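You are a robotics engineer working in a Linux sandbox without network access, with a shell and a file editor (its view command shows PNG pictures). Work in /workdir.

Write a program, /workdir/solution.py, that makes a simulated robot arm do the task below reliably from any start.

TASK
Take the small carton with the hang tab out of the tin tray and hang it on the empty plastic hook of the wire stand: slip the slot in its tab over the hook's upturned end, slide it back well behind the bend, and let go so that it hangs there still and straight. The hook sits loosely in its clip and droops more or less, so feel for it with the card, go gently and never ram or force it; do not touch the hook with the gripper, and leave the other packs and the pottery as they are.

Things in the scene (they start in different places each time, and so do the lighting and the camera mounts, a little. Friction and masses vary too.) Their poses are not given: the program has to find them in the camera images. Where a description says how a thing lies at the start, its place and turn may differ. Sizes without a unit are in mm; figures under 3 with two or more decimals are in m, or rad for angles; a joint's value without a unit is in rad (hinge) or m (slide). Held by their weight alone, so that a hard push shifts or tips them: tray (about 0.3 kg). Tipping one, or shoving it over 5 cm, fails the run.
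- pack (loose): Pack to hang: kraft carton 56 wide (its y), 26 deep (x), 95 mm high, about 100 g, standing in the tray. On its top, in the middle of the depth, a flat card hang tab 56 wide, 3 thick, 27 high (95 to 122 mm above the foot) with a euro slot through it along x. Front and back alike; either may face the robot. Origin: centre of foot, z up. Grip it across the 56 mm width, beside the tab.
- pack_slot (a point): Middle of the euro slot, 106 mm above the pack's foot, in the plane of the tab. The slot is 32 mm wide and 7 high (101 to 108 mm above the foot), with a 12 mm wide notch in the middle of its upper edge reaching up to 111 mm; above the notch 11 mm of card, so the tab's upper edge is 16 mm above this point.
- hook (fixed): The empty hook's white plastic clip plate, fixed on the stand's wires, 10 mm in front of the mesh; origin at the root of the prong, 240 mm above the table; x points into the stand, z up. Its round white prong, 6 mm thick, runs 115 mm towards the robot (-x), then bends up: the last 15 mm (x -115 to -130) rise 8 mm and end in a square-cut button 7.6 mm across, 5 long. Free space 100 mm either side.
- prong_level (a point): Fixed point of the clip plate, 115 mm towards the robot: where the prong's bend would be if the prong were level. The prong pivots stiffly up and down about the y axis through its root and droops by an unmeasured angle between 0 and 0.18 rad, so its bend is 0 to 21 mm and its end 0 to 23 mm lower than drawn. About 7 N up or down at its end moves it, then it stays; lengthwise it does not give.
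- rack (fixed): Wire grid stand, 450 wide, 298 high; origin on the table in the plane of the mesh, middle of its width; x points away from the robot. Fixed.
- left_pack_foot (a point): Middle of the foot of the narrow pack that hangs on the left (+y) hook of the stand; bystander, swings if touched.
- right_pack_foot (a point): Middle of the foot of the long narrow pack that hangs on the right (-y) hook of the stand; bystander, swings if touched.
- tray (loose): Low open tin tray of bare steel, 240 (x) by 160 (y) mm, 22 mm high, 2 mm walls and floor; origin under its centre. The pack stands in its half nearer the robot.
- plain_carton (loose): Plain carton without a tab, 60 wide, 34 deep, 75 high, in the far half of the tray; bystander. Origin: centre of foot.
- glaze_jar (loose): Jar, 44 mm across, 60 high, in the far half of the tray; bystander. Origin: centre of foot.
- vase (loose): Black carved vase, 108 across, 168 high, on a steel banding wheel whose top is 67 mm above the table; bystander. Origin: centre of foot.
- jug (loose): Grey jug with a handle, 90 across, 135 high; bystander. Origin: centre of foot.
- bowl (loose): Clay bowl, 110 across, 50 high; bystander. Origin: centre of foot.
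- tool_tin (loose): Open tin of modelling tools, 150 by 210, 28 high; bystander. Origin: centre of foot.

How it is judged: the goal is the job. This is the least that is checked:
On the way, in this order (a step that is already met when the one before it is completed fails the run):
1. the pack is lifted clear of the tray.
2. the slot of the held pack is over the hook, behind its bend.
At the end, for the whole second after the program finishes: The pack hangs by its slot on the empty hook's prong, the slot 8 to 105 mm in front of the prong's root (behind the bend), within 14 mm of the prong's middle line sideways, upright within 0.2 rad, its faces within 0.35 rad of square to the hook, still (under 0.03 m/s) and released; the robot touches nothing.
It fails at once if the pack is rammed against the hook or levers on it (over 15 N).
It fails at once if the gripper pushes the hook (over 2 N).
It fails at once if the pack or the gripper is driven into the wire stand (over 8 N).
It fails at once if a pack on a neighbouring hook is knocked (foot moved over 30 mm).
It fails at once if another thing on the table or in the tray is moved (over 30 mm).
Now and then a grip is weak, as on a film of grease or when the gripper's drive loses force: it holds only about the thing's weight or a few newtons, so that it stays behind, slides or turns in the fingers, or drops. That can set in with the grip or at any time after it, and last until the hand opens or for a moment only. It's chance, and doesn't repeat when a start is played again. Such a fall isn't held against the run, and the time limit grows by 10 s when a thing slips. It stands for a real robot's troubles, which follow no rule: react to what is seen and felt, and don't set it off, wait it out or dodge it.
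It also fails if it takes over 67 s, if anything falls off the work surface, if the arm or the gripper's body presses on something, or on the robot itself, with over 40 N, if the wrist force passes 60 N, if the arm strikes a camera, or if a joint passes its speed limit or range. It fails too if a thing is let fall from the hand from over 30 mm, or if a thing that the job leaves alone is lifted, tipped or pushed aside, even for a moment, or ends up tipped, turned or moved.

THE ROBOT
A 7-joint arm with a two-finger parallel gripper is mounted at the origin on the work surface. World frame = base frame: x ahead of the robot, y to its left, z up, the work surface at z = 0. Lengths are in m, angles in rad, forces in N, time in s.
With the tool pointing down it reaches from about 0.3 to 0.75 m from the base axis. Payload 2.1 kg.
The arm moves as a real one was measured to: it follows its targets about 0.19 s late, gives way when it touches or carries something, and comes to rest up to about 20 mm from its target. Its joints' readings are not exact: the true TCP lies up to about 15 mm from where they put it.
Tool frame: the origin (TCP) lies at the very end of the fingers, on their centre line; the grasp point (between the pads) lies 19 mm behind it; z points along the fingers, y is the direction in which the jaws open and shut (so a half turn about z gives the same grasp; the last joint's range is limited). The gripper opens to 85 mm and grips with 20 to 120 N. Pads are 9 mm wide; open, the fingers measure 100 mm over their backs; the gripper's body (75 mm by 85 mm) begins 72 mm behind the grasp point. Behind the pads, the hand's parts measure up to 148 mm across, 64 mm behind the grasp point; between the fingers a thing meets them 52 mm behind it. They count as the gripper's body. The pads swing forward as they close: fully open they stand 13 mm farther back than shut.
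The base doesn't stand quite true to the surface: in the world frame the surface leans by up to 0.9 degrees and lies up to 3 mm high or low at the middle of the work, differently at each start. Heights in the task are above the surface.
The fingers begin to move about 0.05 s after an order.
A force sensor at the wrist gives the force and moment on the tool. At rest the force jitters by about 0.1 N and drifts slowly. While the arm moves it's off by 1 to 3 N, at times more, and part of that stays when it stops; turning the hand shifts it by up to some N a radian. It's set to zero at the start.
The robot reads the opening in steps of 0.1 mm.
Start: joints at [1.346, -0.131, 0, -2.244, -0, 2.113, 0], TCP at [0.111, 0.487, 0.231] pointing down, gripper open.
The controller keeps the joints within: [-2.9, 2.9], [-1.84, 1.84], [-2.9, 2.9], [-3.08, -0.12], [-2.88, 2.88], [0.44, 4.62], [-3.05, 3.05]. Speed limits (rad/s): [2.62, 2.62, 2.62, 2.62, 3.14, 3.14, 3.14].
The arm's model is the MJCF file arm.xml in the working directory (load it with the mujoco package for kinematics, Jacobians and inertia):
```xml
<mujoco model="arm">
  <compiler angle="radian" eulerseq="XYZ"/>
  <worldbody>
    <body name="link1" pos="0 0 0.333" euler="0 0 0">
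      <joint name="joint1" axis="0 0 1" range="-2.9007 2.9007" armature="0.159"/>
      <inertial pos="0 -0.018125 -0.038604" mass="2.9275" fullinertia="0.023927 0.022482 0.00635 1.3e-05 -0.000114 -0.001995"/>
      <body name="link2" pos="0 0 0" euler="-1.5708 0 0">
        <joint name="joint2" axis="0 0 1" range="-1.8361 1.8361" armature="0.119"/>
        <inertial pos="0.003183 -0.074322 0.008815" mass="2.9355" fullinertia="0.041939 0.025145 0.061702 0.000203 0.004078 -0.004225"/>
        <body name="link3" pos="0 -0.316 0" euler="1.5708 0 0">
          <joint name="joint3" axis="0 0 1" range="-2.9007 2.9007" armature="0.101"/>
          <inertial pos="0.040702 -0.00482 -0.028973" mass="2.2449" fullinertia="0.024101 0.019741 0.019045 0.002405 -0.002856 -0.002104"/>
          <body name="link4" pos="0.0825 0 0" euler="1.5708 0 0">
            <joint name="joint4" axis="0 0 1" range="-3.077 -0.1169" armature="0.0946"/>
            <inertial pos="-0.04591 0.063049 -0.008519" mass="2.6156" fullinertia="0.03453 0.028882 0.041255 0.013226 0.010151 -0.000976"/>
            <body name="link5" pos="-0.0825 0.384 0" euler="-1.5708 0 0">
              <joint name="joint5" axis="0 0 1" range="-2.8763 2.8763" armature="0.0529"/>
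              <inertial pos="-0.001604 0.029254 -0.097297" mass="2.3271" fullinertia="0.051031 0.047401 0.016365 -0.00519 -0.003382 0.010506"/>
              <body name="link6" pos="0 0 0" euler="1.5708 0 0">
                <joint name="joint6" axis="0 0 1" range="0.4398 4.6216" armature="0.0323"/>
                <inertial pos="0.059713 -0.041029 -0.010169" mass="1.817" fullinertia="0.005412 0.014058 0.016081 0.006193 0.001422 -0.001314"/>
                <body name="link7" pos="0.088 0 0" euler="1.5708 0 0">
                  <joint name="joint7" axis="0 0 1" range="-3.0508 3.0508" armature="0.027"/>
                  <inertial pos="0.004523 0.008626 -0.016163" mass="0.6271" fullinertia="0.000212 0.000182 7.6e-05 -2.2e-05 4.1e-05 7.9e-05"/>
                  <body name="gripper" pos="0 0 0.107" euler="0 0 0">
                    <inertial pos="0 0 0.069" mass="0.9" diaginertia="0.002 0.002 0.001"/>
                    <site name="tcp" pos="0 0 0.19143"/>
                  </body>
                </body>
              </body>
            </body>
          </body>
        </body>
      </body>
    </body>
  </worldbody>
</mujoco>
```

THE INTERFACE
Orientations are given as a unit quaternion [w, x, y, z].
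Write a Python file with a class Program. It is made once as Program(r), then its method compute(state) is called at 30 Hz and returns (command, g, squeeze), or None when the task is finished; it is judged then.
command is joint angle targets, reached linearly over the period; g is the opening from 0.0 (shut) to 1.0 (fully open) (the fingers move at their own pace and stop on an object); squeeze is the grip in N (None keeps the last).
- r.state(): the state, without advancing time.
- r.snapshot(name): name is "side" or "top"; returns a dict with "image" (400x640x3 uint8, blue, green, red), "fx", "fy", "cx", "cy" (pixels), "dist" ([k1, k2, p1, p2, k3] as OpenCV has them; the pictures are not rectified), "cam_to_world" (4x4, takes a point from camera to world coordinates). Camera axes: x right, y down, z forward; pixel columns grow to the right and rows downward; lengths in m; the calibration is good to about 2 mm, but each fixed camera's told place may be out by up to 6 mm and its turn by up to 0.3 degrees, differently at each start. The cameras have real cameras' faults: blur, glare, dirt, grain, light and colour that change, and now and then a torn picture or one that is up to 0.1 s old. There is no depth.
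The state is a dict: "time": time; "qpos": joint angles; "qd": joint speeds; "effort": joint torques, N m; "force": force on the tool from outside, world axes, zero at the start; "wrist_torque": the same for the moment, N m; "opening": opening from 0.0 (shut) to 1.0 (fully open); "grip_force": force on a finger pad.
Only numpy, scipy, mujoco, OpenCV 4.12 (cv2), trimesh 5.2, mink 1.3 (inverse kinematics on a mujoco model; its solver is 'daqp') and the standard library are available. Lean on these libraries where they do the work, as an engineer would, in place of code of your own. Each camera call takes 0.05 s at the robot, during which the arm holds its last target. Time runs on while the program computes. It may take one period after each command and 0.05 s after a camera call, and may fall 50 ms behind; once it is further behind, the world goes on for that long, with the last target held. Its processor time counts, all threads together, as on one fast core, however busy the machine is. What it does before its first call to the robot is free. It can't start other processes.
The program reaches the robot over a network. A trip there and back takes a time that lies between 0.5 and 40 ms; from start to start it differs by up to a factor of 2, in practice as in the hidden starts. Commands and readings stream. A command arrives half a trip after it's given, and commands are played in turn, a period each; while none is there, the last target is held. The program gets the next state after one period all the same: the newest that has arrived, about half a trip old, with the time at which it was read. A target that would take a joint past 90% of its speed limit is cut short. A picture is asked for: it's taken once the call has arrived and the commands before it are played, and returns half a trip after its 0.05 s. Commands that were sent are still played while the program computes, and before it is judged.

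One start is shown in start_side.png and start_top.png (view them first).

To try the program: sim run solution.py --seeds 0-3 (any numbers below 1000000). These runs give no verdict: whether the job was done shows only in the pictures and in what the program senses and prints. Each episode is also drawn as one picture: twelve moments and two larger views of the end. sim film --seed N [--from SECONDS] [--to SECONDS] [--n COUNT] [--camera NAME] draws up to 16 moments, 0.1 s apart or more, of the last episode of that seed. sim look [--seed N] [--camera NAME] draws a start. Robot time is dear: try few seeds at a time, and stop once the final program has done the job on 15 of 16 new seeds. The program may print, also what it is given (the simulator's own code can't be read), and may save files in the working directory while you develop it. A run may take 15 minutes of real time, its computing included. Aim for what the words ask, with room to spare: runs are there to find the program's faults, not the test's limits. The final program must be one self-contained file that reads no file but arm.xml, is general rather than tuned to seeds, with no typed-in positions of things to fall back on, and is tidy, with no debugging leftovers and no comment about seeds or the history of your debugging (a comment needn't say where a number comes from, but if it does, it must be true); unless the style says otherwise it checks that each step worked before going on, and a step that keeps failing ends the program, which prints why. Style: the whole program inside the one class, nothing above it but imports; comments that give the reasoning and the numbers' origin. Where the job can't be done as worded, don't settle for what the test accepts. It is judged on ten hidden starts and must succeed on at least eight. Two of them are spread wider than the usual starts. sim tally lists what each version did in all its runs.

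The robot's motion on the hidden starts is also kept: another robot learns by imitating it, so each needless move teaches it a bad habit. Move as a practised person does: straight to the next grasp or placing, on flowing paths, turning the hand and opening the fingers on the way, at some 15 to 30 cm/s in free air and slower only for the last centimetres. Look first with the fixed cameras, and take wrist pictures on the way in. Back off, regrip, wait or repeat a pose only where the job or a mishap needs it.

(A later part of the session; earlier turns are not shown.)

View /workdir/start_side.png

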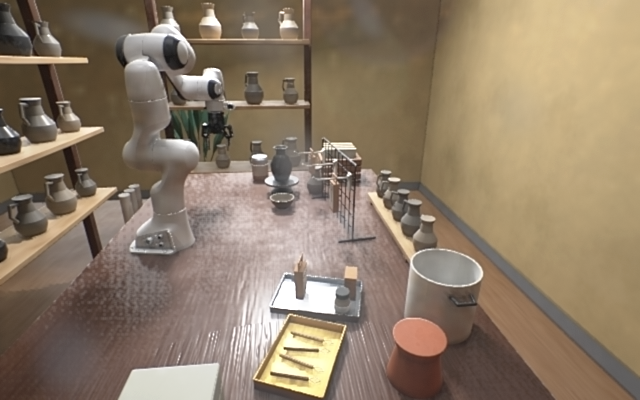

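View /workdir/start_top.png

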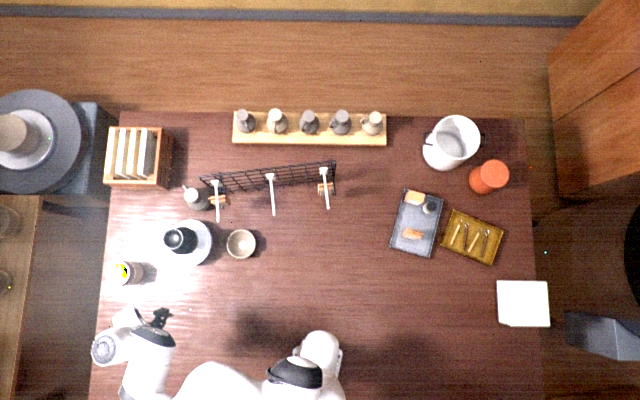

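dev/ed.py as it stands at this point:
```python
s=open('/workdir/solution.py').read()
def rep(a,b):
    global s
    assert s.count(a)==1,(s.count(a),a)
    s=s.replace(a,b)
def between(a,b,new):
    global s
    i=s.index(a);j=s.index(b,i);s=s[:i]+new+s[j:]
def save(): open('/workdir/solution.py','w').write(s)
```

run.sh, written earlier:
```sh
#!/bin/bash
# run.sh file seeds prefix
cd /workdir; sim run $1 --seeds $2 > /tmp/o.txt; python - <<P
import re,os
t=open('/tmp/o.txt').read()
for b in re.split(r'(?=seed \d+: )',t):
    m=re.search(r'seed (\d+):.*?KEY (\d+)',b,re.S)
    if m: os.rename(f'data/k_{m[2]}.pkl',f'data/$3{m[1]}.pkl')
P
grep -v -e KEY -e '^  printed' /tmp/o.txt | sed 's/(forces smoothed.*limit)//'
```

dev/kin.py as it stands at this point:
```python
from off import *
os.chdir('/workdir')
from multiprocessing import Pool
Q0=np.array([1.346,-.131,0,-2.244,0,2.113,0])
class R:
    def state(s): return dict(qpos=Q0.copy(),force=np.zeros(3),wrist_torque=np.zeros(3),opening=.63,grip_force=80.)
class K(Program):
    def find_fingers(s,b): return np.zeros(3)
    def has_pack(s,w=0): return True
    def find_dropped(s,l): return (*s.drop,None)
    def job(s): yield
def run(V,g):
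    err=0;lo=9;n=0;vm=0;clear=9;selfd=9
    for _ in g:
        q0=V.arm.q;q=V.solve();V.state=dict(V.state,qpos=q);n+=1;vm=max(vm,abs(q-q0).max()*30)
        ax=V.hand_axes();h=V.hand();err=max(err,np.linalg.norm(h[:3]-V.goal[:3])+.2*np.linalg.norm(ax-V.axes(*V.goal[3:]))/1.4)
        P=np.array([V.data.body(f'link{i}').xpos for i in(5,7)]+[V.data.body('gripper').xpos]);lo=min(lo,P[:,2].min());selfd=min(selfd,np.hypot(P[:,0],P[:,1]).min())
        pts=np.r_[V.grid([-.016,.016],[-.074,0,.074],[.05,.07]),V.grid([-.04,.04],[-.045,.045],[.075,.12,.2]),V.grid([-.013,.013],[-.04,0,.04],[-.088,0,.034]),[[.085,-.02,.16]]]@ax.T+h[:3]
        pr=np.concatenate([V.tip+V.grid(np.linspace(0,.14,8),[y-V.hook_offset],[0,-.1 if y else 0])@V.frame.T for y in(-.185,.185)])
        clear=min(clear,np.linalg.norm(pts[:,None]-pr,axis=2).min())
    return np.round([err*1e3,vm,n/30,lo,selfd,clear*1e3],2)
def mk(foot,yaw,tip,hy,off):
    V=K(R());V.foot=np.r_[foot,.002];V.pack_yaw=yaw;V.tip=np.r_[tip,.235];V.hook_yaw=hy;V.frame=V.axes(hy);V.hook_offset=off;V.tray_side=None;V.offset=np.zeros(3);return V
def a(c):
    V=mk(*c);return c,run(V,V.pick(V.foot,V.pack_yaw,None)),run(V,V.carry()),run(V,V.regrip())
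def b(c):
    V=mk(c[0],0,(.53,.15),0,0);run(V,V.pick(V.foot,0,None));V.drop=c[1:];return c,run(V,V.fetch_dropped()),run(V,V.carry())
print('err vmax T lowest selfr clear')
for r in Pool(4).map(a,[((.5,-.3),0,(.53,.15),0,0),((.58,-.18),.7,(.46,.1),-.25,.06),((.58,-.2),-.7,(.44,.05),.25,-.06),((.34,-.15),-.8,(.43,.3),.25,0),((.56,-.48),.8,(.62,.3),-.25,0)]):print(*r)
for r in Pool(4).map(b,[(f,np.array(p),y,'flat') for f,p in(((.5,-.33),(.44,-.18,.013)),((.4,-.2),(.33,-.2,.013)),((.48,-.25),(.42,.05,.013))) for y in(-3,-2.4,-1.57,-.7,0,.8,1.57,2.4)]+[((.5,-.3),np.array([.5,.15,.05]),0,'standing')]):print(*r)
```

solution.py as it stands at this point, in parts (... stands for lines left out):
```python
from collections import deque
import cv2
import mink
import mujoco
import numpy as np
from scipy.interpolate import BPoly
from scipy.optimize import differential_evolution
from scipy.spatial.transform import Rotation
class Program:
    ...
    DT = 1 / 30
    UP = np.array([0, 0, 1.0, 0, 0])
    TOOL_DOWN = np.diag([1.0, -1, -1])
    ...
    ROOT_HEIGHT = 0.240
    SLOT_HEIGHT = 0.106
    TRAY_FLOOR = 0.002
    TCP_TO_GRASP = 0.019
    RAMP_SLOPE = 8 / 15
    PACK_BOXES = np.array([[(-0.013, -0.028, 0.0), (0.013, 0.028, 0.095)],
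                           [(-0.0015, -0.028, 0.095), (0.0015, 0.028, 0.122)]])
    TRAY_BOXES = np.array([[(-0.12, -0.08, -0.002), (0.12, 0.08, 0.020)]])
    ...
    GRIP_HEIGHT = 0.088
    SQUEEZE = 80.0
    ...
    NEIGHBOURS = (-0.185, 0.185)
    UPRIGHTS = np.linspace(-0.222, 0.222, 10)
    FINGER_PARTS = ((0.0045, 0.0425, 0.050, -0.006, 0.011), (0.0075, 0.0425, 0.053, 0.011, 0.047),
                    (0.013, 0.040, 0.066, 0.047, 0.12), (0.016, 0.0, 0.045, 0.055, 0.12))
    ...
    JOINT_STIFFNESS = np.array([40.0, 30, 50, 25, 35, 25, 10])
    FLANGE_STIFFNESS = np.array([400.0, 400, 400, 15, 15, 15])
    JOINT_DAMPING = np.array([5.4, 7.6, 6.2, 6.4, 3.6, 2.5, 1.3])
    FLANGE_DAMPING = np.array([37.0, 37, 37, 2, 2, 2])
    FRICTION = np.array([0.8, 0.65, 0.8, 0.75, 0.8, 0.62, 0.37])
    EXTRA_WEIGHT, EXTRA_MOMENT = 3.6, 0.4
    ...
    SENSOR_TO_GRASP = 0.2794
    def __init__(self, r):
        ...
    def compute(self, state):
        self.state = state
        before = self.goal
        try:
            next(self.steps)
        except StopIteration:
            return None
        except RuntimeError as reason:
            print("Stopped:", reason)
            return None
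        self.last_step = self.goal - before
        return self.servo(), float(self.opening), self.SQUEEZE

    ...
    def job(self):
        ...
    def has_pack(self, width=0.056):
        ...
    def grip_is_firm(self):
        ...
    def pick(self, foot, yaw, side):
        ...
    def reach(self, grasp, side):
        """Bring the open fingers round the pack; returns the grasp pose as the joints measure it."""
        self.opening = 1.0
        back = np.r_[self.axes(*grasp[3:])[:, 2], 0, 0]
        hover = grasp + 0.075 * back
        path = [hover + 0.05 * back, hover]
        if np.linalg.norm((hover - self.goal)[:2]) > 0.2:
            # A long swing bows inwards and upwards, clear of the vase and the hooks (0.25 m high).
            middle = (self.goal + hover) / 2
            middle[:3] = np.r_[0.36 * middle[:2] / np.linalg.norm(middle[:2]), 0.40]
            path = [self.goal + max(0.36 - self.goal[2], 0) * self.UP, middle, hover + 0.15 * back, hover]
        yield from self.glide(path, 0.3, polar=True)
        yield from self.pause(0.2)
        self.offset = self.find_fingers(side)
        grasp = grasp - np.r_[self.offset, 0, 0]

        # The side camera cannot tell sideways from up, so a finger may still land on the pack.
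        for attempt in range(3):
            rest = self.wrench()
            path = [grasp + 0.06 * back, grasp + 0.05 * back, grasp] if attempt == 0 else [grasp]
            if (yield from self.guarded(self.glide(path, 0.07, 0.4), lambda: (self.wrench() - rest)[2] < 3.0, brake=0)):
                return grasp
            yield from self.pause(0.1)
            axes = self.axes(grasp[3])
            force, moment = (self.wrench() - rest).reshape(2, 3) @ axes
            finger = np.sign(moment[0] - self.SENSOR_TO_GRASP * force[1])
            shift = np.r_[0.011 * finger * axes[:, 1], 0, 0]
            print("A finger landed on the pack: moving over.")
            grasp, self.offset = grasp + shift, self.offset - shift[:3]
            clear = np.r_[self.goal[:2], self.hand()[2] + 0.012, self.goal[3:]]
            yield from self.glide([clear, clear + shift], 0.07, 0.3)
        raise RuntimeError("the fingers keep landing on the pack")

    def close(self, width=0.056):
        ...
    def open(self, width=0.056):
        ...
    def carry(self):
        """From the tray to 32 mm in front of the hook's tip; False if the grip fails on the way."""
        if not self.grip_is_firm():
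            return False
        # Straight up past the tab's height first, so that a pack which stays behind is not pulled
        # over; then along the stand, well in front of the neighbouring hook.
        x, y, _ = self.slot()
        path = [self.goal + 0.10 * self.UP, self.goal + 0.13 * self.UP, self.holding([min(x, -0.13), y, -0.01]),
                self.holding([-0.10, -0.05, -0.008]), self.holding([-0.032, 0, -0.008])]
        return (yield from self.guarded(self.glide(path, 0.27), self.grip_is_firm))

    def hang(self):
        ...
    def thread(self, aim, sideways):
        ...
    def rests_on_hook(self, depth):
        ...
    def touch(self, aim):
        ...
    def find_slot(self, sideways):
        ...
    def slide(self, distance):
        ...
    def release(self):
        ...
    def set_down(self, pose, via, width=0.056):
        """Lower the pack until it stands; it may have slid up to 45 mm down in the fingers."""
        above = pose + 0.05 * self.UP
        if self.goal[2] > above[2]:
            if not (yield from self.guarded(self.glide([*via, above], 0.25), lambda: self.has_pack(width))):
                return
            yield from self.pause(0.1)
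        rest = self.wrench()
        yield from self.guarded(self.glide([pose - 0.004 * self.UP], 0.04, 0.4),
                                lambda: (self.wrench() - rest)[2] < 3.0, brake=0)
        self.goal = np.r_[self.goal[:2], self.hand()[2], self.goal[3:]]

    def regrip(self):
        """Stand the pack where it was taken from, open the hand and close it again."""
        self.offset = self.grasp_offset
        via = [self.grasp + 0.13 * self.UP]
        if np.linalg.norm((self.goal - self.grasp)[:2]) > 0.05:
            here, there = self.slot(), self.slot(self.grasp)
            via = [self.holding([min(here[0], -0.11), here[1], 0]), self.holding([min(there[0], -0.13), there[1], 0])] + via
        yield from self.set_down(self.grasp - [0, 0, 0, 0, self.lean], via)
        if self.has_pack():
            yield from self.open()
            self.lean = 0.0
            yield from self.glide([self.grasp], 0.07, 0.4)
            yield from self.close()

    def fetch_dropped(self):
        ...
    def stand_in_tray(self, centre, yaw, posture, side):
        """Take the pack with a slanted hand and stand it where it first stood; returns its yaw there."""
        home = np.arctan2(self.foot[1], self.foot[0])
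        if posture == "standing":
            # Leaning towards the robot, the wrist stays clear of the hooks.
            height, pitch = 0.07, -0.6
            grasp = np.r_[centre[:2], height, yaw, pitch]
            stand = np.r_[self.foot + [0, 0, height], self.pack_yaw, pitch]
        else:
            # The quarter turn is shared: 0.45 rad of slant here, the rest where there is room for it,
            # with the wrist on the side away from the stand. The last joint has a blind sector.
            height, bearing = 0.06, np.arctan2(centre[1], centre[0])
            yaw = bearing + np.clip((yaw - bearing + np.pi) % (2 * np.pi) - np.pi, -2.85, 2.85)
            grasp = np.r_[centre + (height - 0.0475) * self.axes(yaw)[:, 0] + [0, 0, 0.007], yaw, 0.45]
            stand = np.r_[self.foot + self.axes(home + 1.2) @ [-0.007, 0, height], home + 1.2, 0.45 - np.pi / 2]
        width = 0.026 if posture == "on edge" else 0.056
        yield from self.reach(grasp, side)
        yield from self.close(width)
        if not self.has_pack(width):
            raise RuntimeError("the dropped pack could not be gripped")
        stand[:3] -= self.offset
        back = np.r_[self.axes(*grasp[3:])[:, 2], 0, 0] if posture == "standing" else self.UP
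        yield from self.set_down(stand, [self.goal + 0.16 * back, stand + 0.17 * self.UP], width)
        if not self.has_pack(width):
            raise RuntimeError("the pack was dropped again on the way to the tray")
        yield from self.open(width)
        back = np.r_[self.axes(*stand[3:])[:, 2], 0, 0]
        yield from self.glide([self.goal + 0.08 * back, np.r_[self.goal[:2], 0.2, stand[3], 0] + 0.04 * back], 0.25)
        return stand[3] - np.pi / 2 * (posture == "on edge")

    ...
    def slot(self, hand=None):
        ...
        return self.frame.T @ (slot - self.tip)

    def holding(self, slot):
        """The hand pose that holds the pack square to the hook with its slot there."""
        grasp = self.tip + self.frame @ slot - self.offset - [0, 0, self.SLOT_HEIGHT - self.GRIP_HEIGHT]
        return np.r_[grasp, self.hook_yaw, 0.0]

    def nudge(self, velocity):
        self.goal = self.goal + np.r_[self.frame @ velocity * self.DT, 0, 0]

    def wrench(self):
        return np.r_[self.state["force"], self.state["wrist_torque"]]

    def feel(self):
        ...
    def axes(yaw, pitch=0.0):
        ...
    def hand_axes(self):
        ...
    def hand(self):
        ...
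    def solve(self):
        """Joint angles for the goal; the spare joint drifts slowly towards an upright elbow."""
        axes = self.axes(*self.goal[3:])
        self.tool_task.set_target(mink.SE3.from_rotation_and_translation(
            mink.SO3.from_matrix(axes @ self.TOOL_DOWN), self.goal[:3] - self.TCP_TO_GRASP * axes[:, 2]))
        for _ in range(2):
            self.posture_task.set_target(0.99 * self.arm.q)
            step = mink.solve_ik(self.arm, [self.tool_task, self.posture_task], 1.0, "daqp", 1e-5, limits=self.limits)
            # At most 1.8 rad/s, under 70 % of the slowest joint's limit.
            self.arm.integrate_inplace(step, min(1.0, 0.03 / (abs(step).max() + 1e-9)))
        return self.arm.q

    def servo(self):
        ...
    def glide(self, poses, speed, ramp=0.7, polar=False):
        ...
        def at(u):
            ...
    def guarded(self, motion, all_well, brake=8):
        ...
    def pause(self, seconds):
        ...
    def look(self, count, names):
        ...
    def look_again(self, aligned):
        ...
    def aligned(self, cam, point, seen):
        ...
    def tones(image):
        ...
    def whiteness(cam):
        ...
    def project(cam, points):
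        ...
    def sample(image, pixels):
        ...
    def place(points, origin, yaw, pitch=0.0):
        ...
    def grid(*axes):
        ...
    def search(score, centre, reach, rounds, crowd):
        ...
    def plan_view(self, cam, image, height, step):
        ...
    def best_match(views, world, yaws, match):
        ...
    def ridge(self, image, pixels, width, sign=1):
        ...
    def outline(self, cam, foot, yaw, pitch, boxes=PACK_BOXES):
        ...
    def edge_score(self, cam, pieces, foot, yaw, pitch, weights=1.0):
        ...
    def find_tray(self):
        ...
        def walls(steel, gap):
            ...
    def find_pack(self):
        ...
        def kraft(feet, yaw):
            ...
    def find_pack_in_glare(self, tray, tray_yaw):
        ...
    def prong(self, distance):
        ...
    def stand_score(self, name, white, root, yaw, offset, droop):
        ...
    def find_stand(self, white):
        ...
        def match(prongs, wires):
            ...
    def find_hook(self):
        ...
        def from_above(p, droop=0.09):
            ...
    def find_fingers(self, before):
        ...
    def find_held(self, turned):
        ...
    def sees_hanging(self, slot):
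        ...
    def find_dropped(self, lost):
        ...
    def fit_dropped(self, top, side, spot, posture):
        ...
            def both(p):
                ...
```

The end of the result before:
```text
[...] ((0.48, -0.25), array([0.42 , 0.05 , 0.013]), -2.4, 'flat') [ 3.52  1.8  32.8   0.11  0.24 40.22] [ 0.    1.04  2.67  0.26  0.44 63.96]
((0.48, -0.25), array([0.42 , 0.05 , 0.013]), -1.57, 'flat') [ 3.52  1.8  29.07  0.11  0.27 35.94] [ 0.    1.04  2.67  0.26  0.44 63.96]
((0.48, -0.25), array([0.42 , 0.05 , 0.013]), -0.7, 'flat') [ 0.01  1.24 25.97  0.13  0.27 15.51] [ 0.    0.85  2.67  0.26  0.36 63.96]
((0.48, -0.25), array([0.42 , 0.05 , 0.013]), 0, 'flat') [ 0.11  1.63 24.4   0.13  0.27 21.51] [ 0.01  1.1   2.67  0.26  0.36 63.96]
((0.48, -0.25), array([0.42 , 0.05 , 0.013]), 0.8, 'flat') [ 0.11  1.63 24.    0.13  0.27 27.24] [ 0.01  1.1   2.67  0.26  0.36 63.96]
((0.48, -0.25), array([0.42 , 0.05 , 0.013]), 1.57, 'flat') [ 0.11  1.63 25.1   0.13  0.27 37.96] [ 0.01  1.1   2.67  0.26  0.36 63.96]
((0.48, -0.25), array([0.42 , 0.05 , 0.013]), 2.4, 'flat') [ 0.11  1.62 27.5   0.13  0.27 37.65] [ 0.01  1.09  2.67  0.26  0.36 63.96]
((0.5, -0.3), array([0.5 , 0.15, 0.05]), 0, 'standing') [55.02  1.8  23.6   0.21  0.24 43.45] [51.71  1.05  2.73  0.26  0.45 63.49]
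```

```bash
cd /workdir/dev; python - <<'E'
from ed import *
rep("if self.goal[2] > above[2]:","if self.goal[2] > above[2] or np.linalg.norm((self.goal - pose)[:2]) > 0.02:")
rep("middle, hover + 0.15 * back, hover]","middle, hover + 0.15 * self.UP, hover]")
between('        home = np.arctan2(self.foot[1]','        width = 0.026','''        # It is stood up with the wrist leaning away from the stand, where there is room for it.
        turn = np.arctan2(self.foot[1], self.foot[0]) + 1.2
        if posture == "standing":
            # Leaning towards the robot, the wrist stays clear of the hooks.
            grasp = np.r_[centre[:2], 0.07, yaw, -0.5]
            stand = np.r_[self.foot + [0, 0, 0.07], turn, -0.5]
        else:
            # Gripped 60 mm from its foot and 7 mm above its middle, to keep the fingertips off the table.
            # Of the quarter turn the hand takes 0.45 rad here. The last joint has a blind sector.
            bearing = np.arctan2(centre[1], centre[0])
            yaw = bearing + np.clip((yaw - bearing + np.pi) % (2 * np.pi) - np.pi, -2.85, 2.85)
            grasp = np.r_[centre + self.axes(yaw) @ [0.0125, 0, 0.007], yaw, 0.45]
            stand = np.r_[self.foot + self.axes(turn) @ [-0.007, 0, 0.06], turn, 0.45 - np.pi / 2]
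''')
between('        back = np.r_[self.axes(*grasp[3:])[:, 2], 0, 0] if posture','        if not self.has_pack(width):\n            raise RuntimeError("the pack was','''        via = [self.goal + 0.09 * self.UP, self.clear_of_hooks(self.goal + 0.13 * self.UP),
               self.clear_of_hooks(stand + 0.13 * self.UP), stand + 0.13 * self.UP]
        yield from self.set_down(stand, via, width)
''')
between("            here, there = self.slot()","        yield from self.set_down(self.grasp","""            level = np.r_[self.grasp[:2], self.goal[2], self.grasp[3:]]
            via = [self.clear_of_hooks(self.goal), self.clear_of_hooks(level)] + via
""")
rep('''    def nudge(self''','''    def clear_of_hooks(self, pose):
        """The pose drawn back, if need be, to 130 mm in front of the hooks' tips."""
        over = max(self.frame[:, 0] @ (pose[:3] - self.tip) + 0.13, 0)
        return pose - np.r_[over * self.frame[:, 0], 0, 0]

    def nudge(self''')
between("        x, y, _ = self.slot()\n        path","        return (yield from self.guarded(self.glide(path, 0.27)","""        lifted = self.goal + 0.12 * self.UP
        path = [self.goal + 0.10 * self.UP, lifted, self.clear_of_hooks(lifted), self.clear_of_hooks(lifted),
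                self.holding([-0.10, -0.05, -0.008]), self.holding([-0.032, 0, -0.008])]
""")
rep('''0.03 / (abs(step).max() + 1e-9)))
''','''0.03 / (abs(step).max() + 1e-9)))
        if np.linalg.norm(self.tool_task.compute_error(self.arm)[:3]) > 0.03:
            raise RuntimeError("the next pose is out of the arm's reach")
''')
rep('''            next(self.steps)
''','''            next(self.steps)
            self.last_step = self.goal - before
            return self.servo(), float(self.opening), self.SQUEEZE
''')
rep('''            return None
        self.last_step = self.goal - before
        return self.servo(), float(self.opening), self.SQUEEZE
''','''            return None
''')
save()
s=open('kin.py').read()
s=s.replace("[-.088,0,.034])","[-.088 if V.opening<.5 and abs(h[4])<.1 else -.015,0,.034])").replace("for y in(-.185,.185)])","for y in(-.185,.185)]+[V.tip+V.grid([.14],np.linspace(-.225,.225,19)-V.hook_offset,[.06,0,-.06,-.12])@V.frame.T])")
s=s.replace("q=V.solve();","\n        try: q=V.solve()\n        except RuntimeError: return 'UNREACHABLE'\n        ").replace("q0=V.arm.q;","q0=V.arm.q")
s=s[:s.index("print('err")]+'''
def real(i):
    V=Off(f's{i}');V.find_pack();V.find_hook();c=(V.foot[:2],V.pack_yaw,V.tip[:2],V.hook_yaw,V.hook_offset);rel=V.frame.T@(V.foot-V.tip)
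    r=a(c);return [i,rel[0]*1e3,(rel[1]+V.hook_offset+.185)*1e3,r[1][5],r[2][5],r[3][5],r[2][2],r[2][4]]
print('err vmax T lowest selfr clear')
if len(sys.argv)>1:
    X=np.array(Pool(4).map(real,range(48)));print(X.min(0),X.max(0),X[np.argsort(X[:,4])[:4]],sep='\\n')
for r in Pool(4).map(a,[((.55,-.17),.3,(.47,.15),0,0),((.55,-.15),0,(.5,.15),0,0),((.34,-.15),-.8,(.41,.1),.25,0)]):print(*r)
for r in Pool(4).map(b,[(f,np.array(p),y,'flat') for f,p in(((.5,-.33),(.44,-.18,.013)),((.4,-.2),(.33,-.2,.013)),((.48,-.25),(.42,.05,.013))) for y in(-3,-2.4,-1.57,-.7,0,.8,1.57,2.4)]+[((.5,-.3),np.array([.5,.15,.05]),0,'standing')]):print(*r)
'''
s=s.replace("return c,run(V,V.fetch_dropped()),run(V,V.carry())","return c,run(V,V.fetch_dropped())")
open('kin.py','w').write(s)
E
OMP_NUM_THREADS=1 python kin.py 1
```

```text
err vmax T lowest selfr clear
[   0.    -164.957 -392.499   25.76    51.52    51.65     2.1      0.26 ]
[ 47.     53.22  -57.018  99.9    72.86   85.21    3.6     0.42 ]
[[   0.       5.092 -376.298   78.44    51.52    65.05     3.13     0.33 ]
 [  23.     -38.349 -375.517   76.81    52.31    66.24     3.07     0.37 ]
 [  28.     -77.232 -367.642   89.46    53.3     67.81     3.03     0.37 ]
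 [  17.      40.04  -285.392   60.2     54.95    67.2      2.93     0.29 ]]
((0.55, -0.17), 0.3, (0.47, 0.15), 0, 0) [ 0.    0.47  6.17  0.26  0.38 15.42] [ 0.    0.85  2.63  0.26  0.29 53.35] [ 0.    0.77  5.9   0.26  0.29 28.46]
((0.55, -0.15), 0, (0.5, 0.15), 0, 0) [0.   0.47 6.13 0.26 0.38 9.36] [ 0.    0.84  2.5   0.26  0.32 36.42] [ 0.    0.76  5.77  0.26  0.32 17.57]
((0.34, -0.15), -0.8, (0.41, 0.1), 0.25, 0) [ 0.    0.67  6.17  0.26  0.28 55.88] [ 0.    0.9   2.27  0.26  0.26 59.42] [ 0.    0.66  5.6   0.26  0.24 58.69]
((0.5, -0.33), array([ 0.44 , -0.18 ,  0.013]), -3, 'flat') [ 42.84   1.8   20.23   0.11   0.27 114.8 ]
((0.5, -0.33), array([ 0.44 , -0.18 ,  0.013]), -2.4, 'flat') UNREACHABLE
((0.5, -0.33), array([ 0.44 , -0.18 ,  0.013]), -1.57, 'flat') UNREACHABLE
((0.5, -0.33), array([ 0.44 , -0.18 ,  0.013]), -0.7, 'flat') [82.91  1.8  17.93  0.13  0.27 75.32]
((0.5, -0.33), array([ 0.44 , -0.18 ,  0.013]), 0, 'flat') [39.32  1.8  17.53  0.13  0.27 44.62]
((0.5, -0.33), array([ 0.44 , -0.18 ,  0.013]), 0.8, 'flat') [ 0.11  1.65 17.43  0.13  0.27 10.12]
((0.5, -0.33), array([ 0.44 , -0.18 ,  0.013]), 1.57, 'flat') [ 0.11  1.69 17.8   0.13  0.27 45.16]
((0.5, -0.33), array([ 0.44 , -0.18 ,  0.013]), 2.4, 'flat') UNREACHABLE
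((0.4, -0.2), array([ 0.33 , -0.2  ,  0.013]), -3, 'flat') [ 41.23   1.8   20.1    0.1    0.21 134.76]
((0.4, -0.2), array([ 0.33 , -0.2  ,  0.013]), -2.4, 'flat') [ 78.7    1.8   19.43   0.13   0.22 134.76]
((0.4, -0.2), array([ 0.33 , -0.2  ,  0.013]), -1.57, 'flat') [ 50.96   1.8   18.53   0.13   0.22 134.76]
((0.4, -0.2), array([ 0.33 , -0.2  ,  0.013]), -0.7, 'flat') [ 65.31   1.8   17.7    0.13   0.25 120.33]
((0.4, -0.2), array([ 0.33 , -0.2  ,  0.013]), 0, 'flat') [ 33.58   1.8   17.23   0.13   0.27 114.38]
((0.4, -0.2), array([ 0.33 , -0.2  ,  0.013]), 0.8, 'flat') [ 0.15  1.71 17.07  0.13  0.27 63.88]
((0.4, -0.2), array([ 0.33 , -0.2  ,  0.013]), 1.57, 'flat') [ 13.3    1.8   17.43   0.13   0.26 123.07]
((0.4, -0.2), array([ 0.33 , -0.2  ,  0.013]), 2.4, 'flat') UNREACHABLE
((0.48, -0.25), array([0.42 , 0.05 , 0.013]), -3, 'flat') UNREACHABLE
((0.48, -0.25), array([0.42 , 0.05 , 0.013]), -2.4, 'flat') [48.21  1.8  19.27  0.11  0.24 51.43]
((0.48, -0.25), array([0.42 , 0.05 , 0.013]), -1.57, 'flat') [65.71  1.8  18.33  0.13  0.23 35.94]
((0.48, -0.25), array([0.42 , 0.05 , 0.013]), -0.7, 'flat') UNREACHABLE
((0.48, -0.25), array([0.42 , 0.05 , 0.013]), 0, 'flat') [55.11  1.8  17.23  0.13  0.27 24.4 ]
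((0.48, -0.25), array([0.42 , 0.05 , 0.013]), 0.8, 'flat') [ 0.13  1.77 17.17  0.13  0.27 50.32]
((0.48, -0.25), array([0.42 , 0.05 , 0.013]), 1.57, 'flat') [ 0.12  1.67 17.53  0.13  0.27 48.49]
((0.48, -0.25), array([0.42 , 0.05 , 0.013]), 2.4, 'flat') [16.51  1.8  18.23  0.13  0.27 49.24]
((0.5, -0.3), array([0.5 , 0.15, 0.05]), 0, 'standing') UNREACHABLE
```

```bash
cd /workdir/dev; python - <<'E'
from ed import *
between("        via = [self.goal + 0.09 * self.UP,","        if not self.has_pack(width):\n            raise RuntimeError(\"the pack was","""        # The hand travels upright, since a slanted wrist has no room near the base, and slants above the tray.
        lifted, above = np.r_[self.goal[:2], 0.16, yaw, 0], np.r_[stand[:2], 0.17, turn, 0]
        path = [self.goal + 0.05 * self.UP, self.clear_of_hooks(lifted), self.clear_of_hooks(above), above]
        if (yield from self.guarded(self.glide(path, 0.22), lambda: self.has_pack(width))):
            yield from self.set_down(stand, [stand + 0.09 * self.UP], width)
""")
rep("self.glide([*via, above], 0.25)","self.glide([*via, above], 0.22)")
rep("middle, hover + 0.15 * self.UP, hover]","middle,\n                    self.clear_of_hooks(hover + 0.17 * self.UP), hover + 0.13 * self.UP, hover]")
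rep("self.clear_of_hooks(lifted), self.clear_of_hooks(lifted),\n                self.holding([-0.10, -0.05, -0.008]),","self.clear_of_hooks(lifted),\n                self.holding([-0.11, self.NEIGHBOURS[0] - self.hook_offset, -0.008]), self.holding([-0.08, -0.02, -0.008]),\n               ")
rep("np.r_[0.36 * middle[:2] / np.linalg.norm(middle[:2]), 0.40]","np.r_[0.40 * middle[:2] / np.linalg.norm(middle[:2]), 0.38]")
save()
E
OMP_NUM_THREADS=1 python kin.py 1
```

```text
err vmax T lowest selfr clear
[   0.    -164.957 -392.499   61.85    54.91    51.61     2.07     0.26 ]
[ 47.     53.22  -57.018 108.59   71.68   85.16    3.43    0.41 ]
[[  27.     -38.982 -168.879   66.23    54.91    51.61     2.53     0.35 ]
 [  40.     -55.342 -139.021   61.85    56.65    54.77     2.27     0.38 ]
 [   0.       5.092 -376.298   95.34    57.85    65.02     3.       0.34 ]
 [  23.     -38.349 -375.517   93.12    58.53    66.24     2.97     0.37 ]]
((0.55, -0.17), 0.3, (0.47, 0.15), 0, 0) [ 0.    0.81  6.23  0.26  0.36 53.2 ] [ 0.    0.84  2.53  0.26  0.3  34.8 ] [ 0.    0.68  6.17  0.26  0.29 28.56]
((0.55, -0.15), 0, (0.5, 0.15), 0, 0) [ 0.    0.76  6.2   0.26  0.36 41.26] [ 0.    0.85  2.37  0.26  0.33 22.98] [ 0.    0.67  6.    0.26  0.32 17.73]
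((0.34, -0.15), -0.8, (0.41, 0.1), 0.25, 0) [ 0.    0.82  6.33  0.26  0.28 59.86] [ 0.    0.88  2.3   0.26  0.26 58.4 ] [ 0.    0.61  5.8   0.26  0.24 58.71]
((0.5, -0.33), array([ 0.44 , -0.18 ,  0.013]), -3, 'flat') [ 33.55   1.8   22.17   0.13   0.27 108.46]
((0.5, -0.33), array([ 0.44 , -0.18 ,  0.013]), -2.4, 'flat') [  0.09   1.54  21.4    0.13   0.27 106.95]
((0.5, -0.33), array([ 0.44 , -0.18 ,  0.013]), -1.57, 'flat') [  0.09   1.54  20.37   0.13   0.27 102.02]
((0.5, -0.33), array([ 0.44 , -0.18 ,  0.013]), -0.7, 'flat') [ 0.09  1.55 19.4   0.13  0.27 96.62]
((0.5, -0.33), array([ 0.44 , -0.18 ,  0.013]), 0, 'flat') [ 0.09  1.55 18.87  0.13  0.27 66.06]
((0.5, -0.33), array([ 0.44 , -0.18 ,  0.013]), 0.8, 'flat') [ 0.09  1.55 18.73  0.13  0.27 10.12]
((0.5, -0.33), array([ 0.44 , -0.18 ,  0.013]), 1.57, 'flat') [ 0.09  1.55 19.23  0.13  0.27 47.07]
((0.5, -0.33), array([ 0.44 , -0.18 ,  0.013]), 2.4, 'flat') UNREACHABLE
((0.4, -0.2), array([ 0.33 , -0.2  ,  0.013]), -3, 'flat') [ 34.73   1.8   22.03   0.13   0.2  134.76]
((0.4, -0.2), array([ 0.33 , -0.2  ,  0.013]), -2.4, 'flat') [  0.13   1.69  21.23   0.13   0.27 134.76]
((0.4, -0.2), array([ 0.33 , -0.2  ,  0.013]), -1.57, 'flat') [  0.13   1.69  20.17   0.13   0.27 127.24]
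((0.4, -0.2), array([ 0.33 , -0.2  ,  0.013]), -0.7, 'flat') [  0.13   1.7   19.1    0.13   0.27 124.02]
((0.4, -0.2), array([ 0.33 , -0.2  ,  0.013]), 0, 'flat') [  0.13   1.71  18.4    0.13   0.27 124.36]
((0.4, -0.2), array([ 0.33 , -0.2  ,  0.013]), 0.8, 'flat') [ 0.14  1.71 18.07  0.13  0.27 66.62]
((0.4, -0.2), array([ 0.33 , -0.2  ,  0.013]), 1.57, 'flat') [  6.5    1.8   18.63   0.13   0.26 128.71]
((0.4, -0.2), array([ 0.33 , -0.2  ,  0.013]), 2.4, 'flat') UNREACHABLE
((0.48, -0.25), array([0.42 , 0.05 , 0.013]), -3, 'flat') UNREACHABLE
((0.48, -0.25), array([0.42 , 0.05 , 0.013]), -2.4, 'flat') [37.21  1.8  21.1   0.13  0.24 58.52]
((0.48, -0.25), array([0.42 , 0.05 , 0.013]), -1.57, 'flat') [ 0.11  1.64 20.03  0.13  0.27 35.94]
((0.48, -0.25), array([0.42 , 0.05 , 0.013]), -0.7, 'flat') [ 0.11  1.64 19.13  0.13  0.27 15.51]
((0.48, -0.25), array([0.42 , 0.05 , 0.013]), 0, 'flat') [ 0.11  1.64 18.7   0.13  0.27 24.4 ]
((0.48, -0.25), array([0.42 , 0.05 , 0.013]), 0.8, 'flat') [ 0.11  1.64 18.6   0.13  0.27 45.48]
((0.48, -0.25), array([0.42 , 0.05 , 0.013]), 1.57, 'flat') [ 0.11  1.64 19.    0.13  0.27 52.92]
((0.48, -0.25), array([0.42 , 0.05 , 0.013]), 2.4, 'flat') [10.41  1.8  19.83  0.13  0.27 54.77]
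((0.5, -0.3), array([0.5 , 0.15, 0.05]), 0, 'standing') UNREACHABLE
```

```bash
cd /workdir/dev; python - <<'E'
from ed import *
between("            middle = (self.goal + hover) / 2","        yield from self.glide(path, 0.3, polar=True)","""            # A slanted wrist has no room near the base, so any slant comes last.
            upright = hover * [1, 1, 1, 1, 0]
            middle = (self.goal + upright) / 2
            middle[:3] = np.r_[0.40 * middle[:2] / np.linalg.norm(middle[:2]), 0.38]
            path = [self.goal + max(0.36 - self.goal[2], 0) * self.UP, middle,
                    self.clear_of_hooks(upright + 0.17 * self.UP), upright + 0.13 * self.UP, hover]
""")
save()
E
OMP_NUM_THREADS=1 python kin.py | grep -E "UNRE|standing"; cd ..; cat solution.py dev/devlog.py dev/drop.py > dev/cur.py; dev/run.sh dev/cur.py 12-19 d
```

```text
((0.5, -0.33), array([ 0.44 , -0.18 ,  0.013]), 2.4, 'flat') UNREACHABLE
((0.4, -0.2), array([ 0.33 , -0.2  ,  0.013]), 2.4, 'flat') UNREACHABLE
((0.48, -0.25), array([0.42 , 0.05 , 0.013]), -3, 'flat') UNREACHABLE
((0.5, -0.3), array([0.5 , 0.15, 0.05]), 0, 'standing') UNREACHABLE
seed 12: ran (47.41 s, 1.9 s of it while the program computed)
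  peaks : {'wrist_N': 5.89, 'joint_speed': 0.56}
    0.5 tip [459.32 250.1  242.42] -0.06 0.04 pack [ 391.11 -334.42] -0.39 [0.65, 0.65, 0.88, 3.74, 2.19, 3.74]
    6.0 fingers [-5.71  5.    3.87]
    8.2 closed 53.5 83.77 first 72.69
    drop after 2.1999999999999993
    The pack is not in the hand: looking for it.
    18.2 fingers [-11.9    8.09   7.98]
    20.8 closed 23.86 78.32 first 39.49
    32.2 fingers [-6.86  7.37  5.72]
    34.4 closed 53.5 83.57 first 59.9
    38.2 held [ 6.64 -0.4  -0.87] -0.03 0.6
    40.9 touch [-8.11 -0.26 -8.37] moved [5.89 2.28 8.06] None
    43.5 slid [61.14  0.1  -6.3 ] [0.8  0.28 1.31] True grip 83.85
    The pack hangs on the hook.
seed 13: ran (14.77 s, 1.48 s of it while the program computed)
  peaks : {'wrist_N': 3.76, 'joint_speed': 0.31}
    0.5 tip [559.61  92.57 236.81] 0.08 0.09 pack [ 509.74 -253.93] -0.32 [0.64, 0.64, 0.85, 3.76, 2.03, 3.76]
    5.8 fingers [0.32 2.32 2.15]
    7.9 closed 53.3 83.73 first 55.03
    drop after 1.5000000000000009
    The pack is not in the hand: looking for it.
    Stopped: the pack lies under the hooks, where the hand cannot reach it safely
seed 14: ran (45.17 s, 2.16 s of it while the program computed)
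  peaks : {'wrist_N': 5.47, 'joint_speed': 0.56}
    0.5 tip [536.42 146.34 233.38] 0.14 0.11 pack [ 432.62 -342.97] 0.14 [0.62, 0.62, 0.84, 3.88, 1.72, 3.87]
    6.0 fingers [-3.89  3.12  2.41]
    8.2 closed 53.4 83.87 first 70.05
    drop after 0.8000000000000007
    The pack is not in the hand: looking for it.
    16.4 fingers [-8.67  8.45  7.51]
    19.1 closed 23.96 78.13 first 26.7
    29.3 fingers [-4.99  6.58  5.24]
    31.6 closed 53.4 85.02 first 70.05
    35.0 held [ 0.5   0.07 -0.39] 0.02 0.61
    38.7 touch [-0.49  0.14 -8.38] moved [ 4.15 -3.55  8.89] None
    41.2 slid [61.27  0.22 -1.91] [0.97 0.29 2.83] True grip 85.71
    The pack hangs on the hook.
seed 15: ran (45.62 s, 2.83 s of it while the program computed)
  peaks : {'wrist_N': 9.97, 'joint_speed': 0.29}
    0.5 tip [555.57 187.9  246.79] 0.0 0.01 pack [ 457.86 -297.65] -0.07 [0.77, 0.77, 0.86, 4.01, 1.59, 4.02]
    6.2 fingers [-5.47 11.22  9.64]
    8.4 closed 53.4 83.85 first 55.03
    drop after 1.1999999999999993
    The pack is not in the hand: looking for it.
    17.1 fingers [-7.78  7.12  7.2 ]
    19.3 closed 53.3 83.83 first 62.44
    21.9 held None 0.0 0.22
    The grip is not to be trusted: setting the pack down to grip it again.
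    27.7 closed 53.3 83.74 first 55.03
    30.3 held None 0.0 0.25
    The grip is not to be trusted: setting the pack down to grip it again.
    36.0 closed 53.3 83.8 first 55.03
    38.6 held None 0.0 0.22
    The grip is not to be trusted: setting the pack down to grip it again.
    44.3 closed 53.3 83.78 first 55.03
    Stopped: the pack could not be hung in four grips
seed 16: ran (33.18 s, 2.21 s of it while the program computed)
  peaks : {'wrist_N': 4.94, 'joint_speed': 0.33}
    0.5 tip [550.53 182.37 231.59] -0.05 0.13 pack [ 477.3  -372.99] -0.06 [0.74, 0.74, 0.89, 4.08, 2.06, 4.08]
    6.0 fingers [-6.53 -3.79 -3.53]
    8.1 closed 53.4 83.89 first 66.8
    drop after 1.0
    The pack is not in the hand: looking for it.
    16.6 fingers [-7.28 -4.81 -4.77]
    18.7 closed 53.3 83.69 first 61.73
    21.7 held [-0.38  0.02  4.83] -0.12 0.51
    26.6 touch [ 0.28 -0.27 -8.38] moved [ 4.56 -4.97 18.28] None
    29.2 slid [61.18 -0.09 -1.5 ] [1.28 0.69 2.25] True grip 84.21
    The pack hangs on the hook.
seed 17: stopped at 67.00 s: out of time (67.0 s, 3.12 s of it while the program computed)
  peaks : {'wrist_N': 8.52, 'joint_speed': 0.52}
    0.5 tip [505.56 125.84 233.49] -0.17 0.11 pack [ 470.65 -313.33] 0.22 [0.67, 0.67, 0.78, 2.68, 1.75, 2.67]
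    5.7 fingers [-9.29  6.48  5.33]
    8.0 closed 53.4 84.04 first 71.98
    drop after 0.9999999999999991
    The pack is not in the hand: looking for it.
    16.9 fingers [-9.27 12.26 10.22]
    19.6 closed 24.37 78.64 first 36.24
    30.8 fingers [-9.31 12.54 11.01]
    A finger landed on the pack: moving over.
    A finger landed on the pack: moving over.
    35.4 closed 52.89 83.39 first 84.97
    38.7 held [-19.9    3.46   8.54] 0.03 0.52
    Threading failed: card too low
    43.6 slid [-28.24  -0.26   1.1 ] [0.88 0.27 0.42] True grip 84.19
    44.0 held [  1.55  -0.27 -27.79] -0.02 0.65
    The grip is not to be trusted: setting the pack down to grip it again.
    50.7 closed 53.1 83.7 first 56.65
    54.0 held [-20.62   3.59  10.71] 0.0 0.51
    Threading failed: card too low
    58.8 slid [-28.78  -0.38   0.97] [0.85 0.25 0.39] True grip 83.73
    59.2 held [  1.59  -0.28 -28.56] -0.01 0.63
    The grip is not to be trusted: setting the pack down to grip it again.
    66.0 closed 53.1 84.14 first 56.65
seed 18: ran (20.68 s, 1.26 s of it while the program computed)
  peaks : {'wrist_N': 20.7, 'joint_speed': 0.68}
    0.5 tip [553.34  63.65 224.29] 0.02 0.18 pack [ 518.99 -324.12] -0.39 [0.66, 0.65, 0.77, 3.2, 1.65, 3.22]
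    6.0 fingers [-4.97  4.85  3.36]
    8.2 closed 53.5 83.91 first 71.98
    drop after 0.8000000000000007
    The pack is not in the hand: looking for it.
    16.3 fingers [-6.73  9.56  8.34]
    18.7 closed 52.89 82.81 first 82.13
    Stopped: the next pose is out of the arm's reach
seed 19: ran (15.87 s, 2.52 s of it while the program computed)
  peaks : {'wrist_N': 3.96, 'joint_speed': 0.31}
    0.5 tip [549.54  73.78 234.26] 0.04 0.11 pack [ 480.48 -205.78] -0.53 [0.67, 0.67, 0.79, 3.45, 1.55, 3.45]
    6.0 fingers [0.34 7.02 6.98]
    8.2 closed 53.5 83.73 first 67.51
    drop after 1.5
    The pack is not in the hand: looking for it.
    Stopped: the pack lies under the hooks, where the hand cannot reach it safely
seed 12 drawn, picture: /workdir/pics/film_83_12.png
seed 13 drawn, picture: /workdir/pics/film_83_13.png
seed 14 drawn, picture: /workdir/pics/film_83_14.png
seed 15 drawn, picture: /workdir/pics/film_83_15.png
seed 16 drawn, picture: /workdir/pics/film_83_16.png
seed 17 drawn, picture: /workdir/pics/film_83_17.png
seed 18 drawn, picture: /workdir/pics/film_83_18.png
seed 19 drawn, picture: /workdir/pics/film_83_19.png
8 run
```

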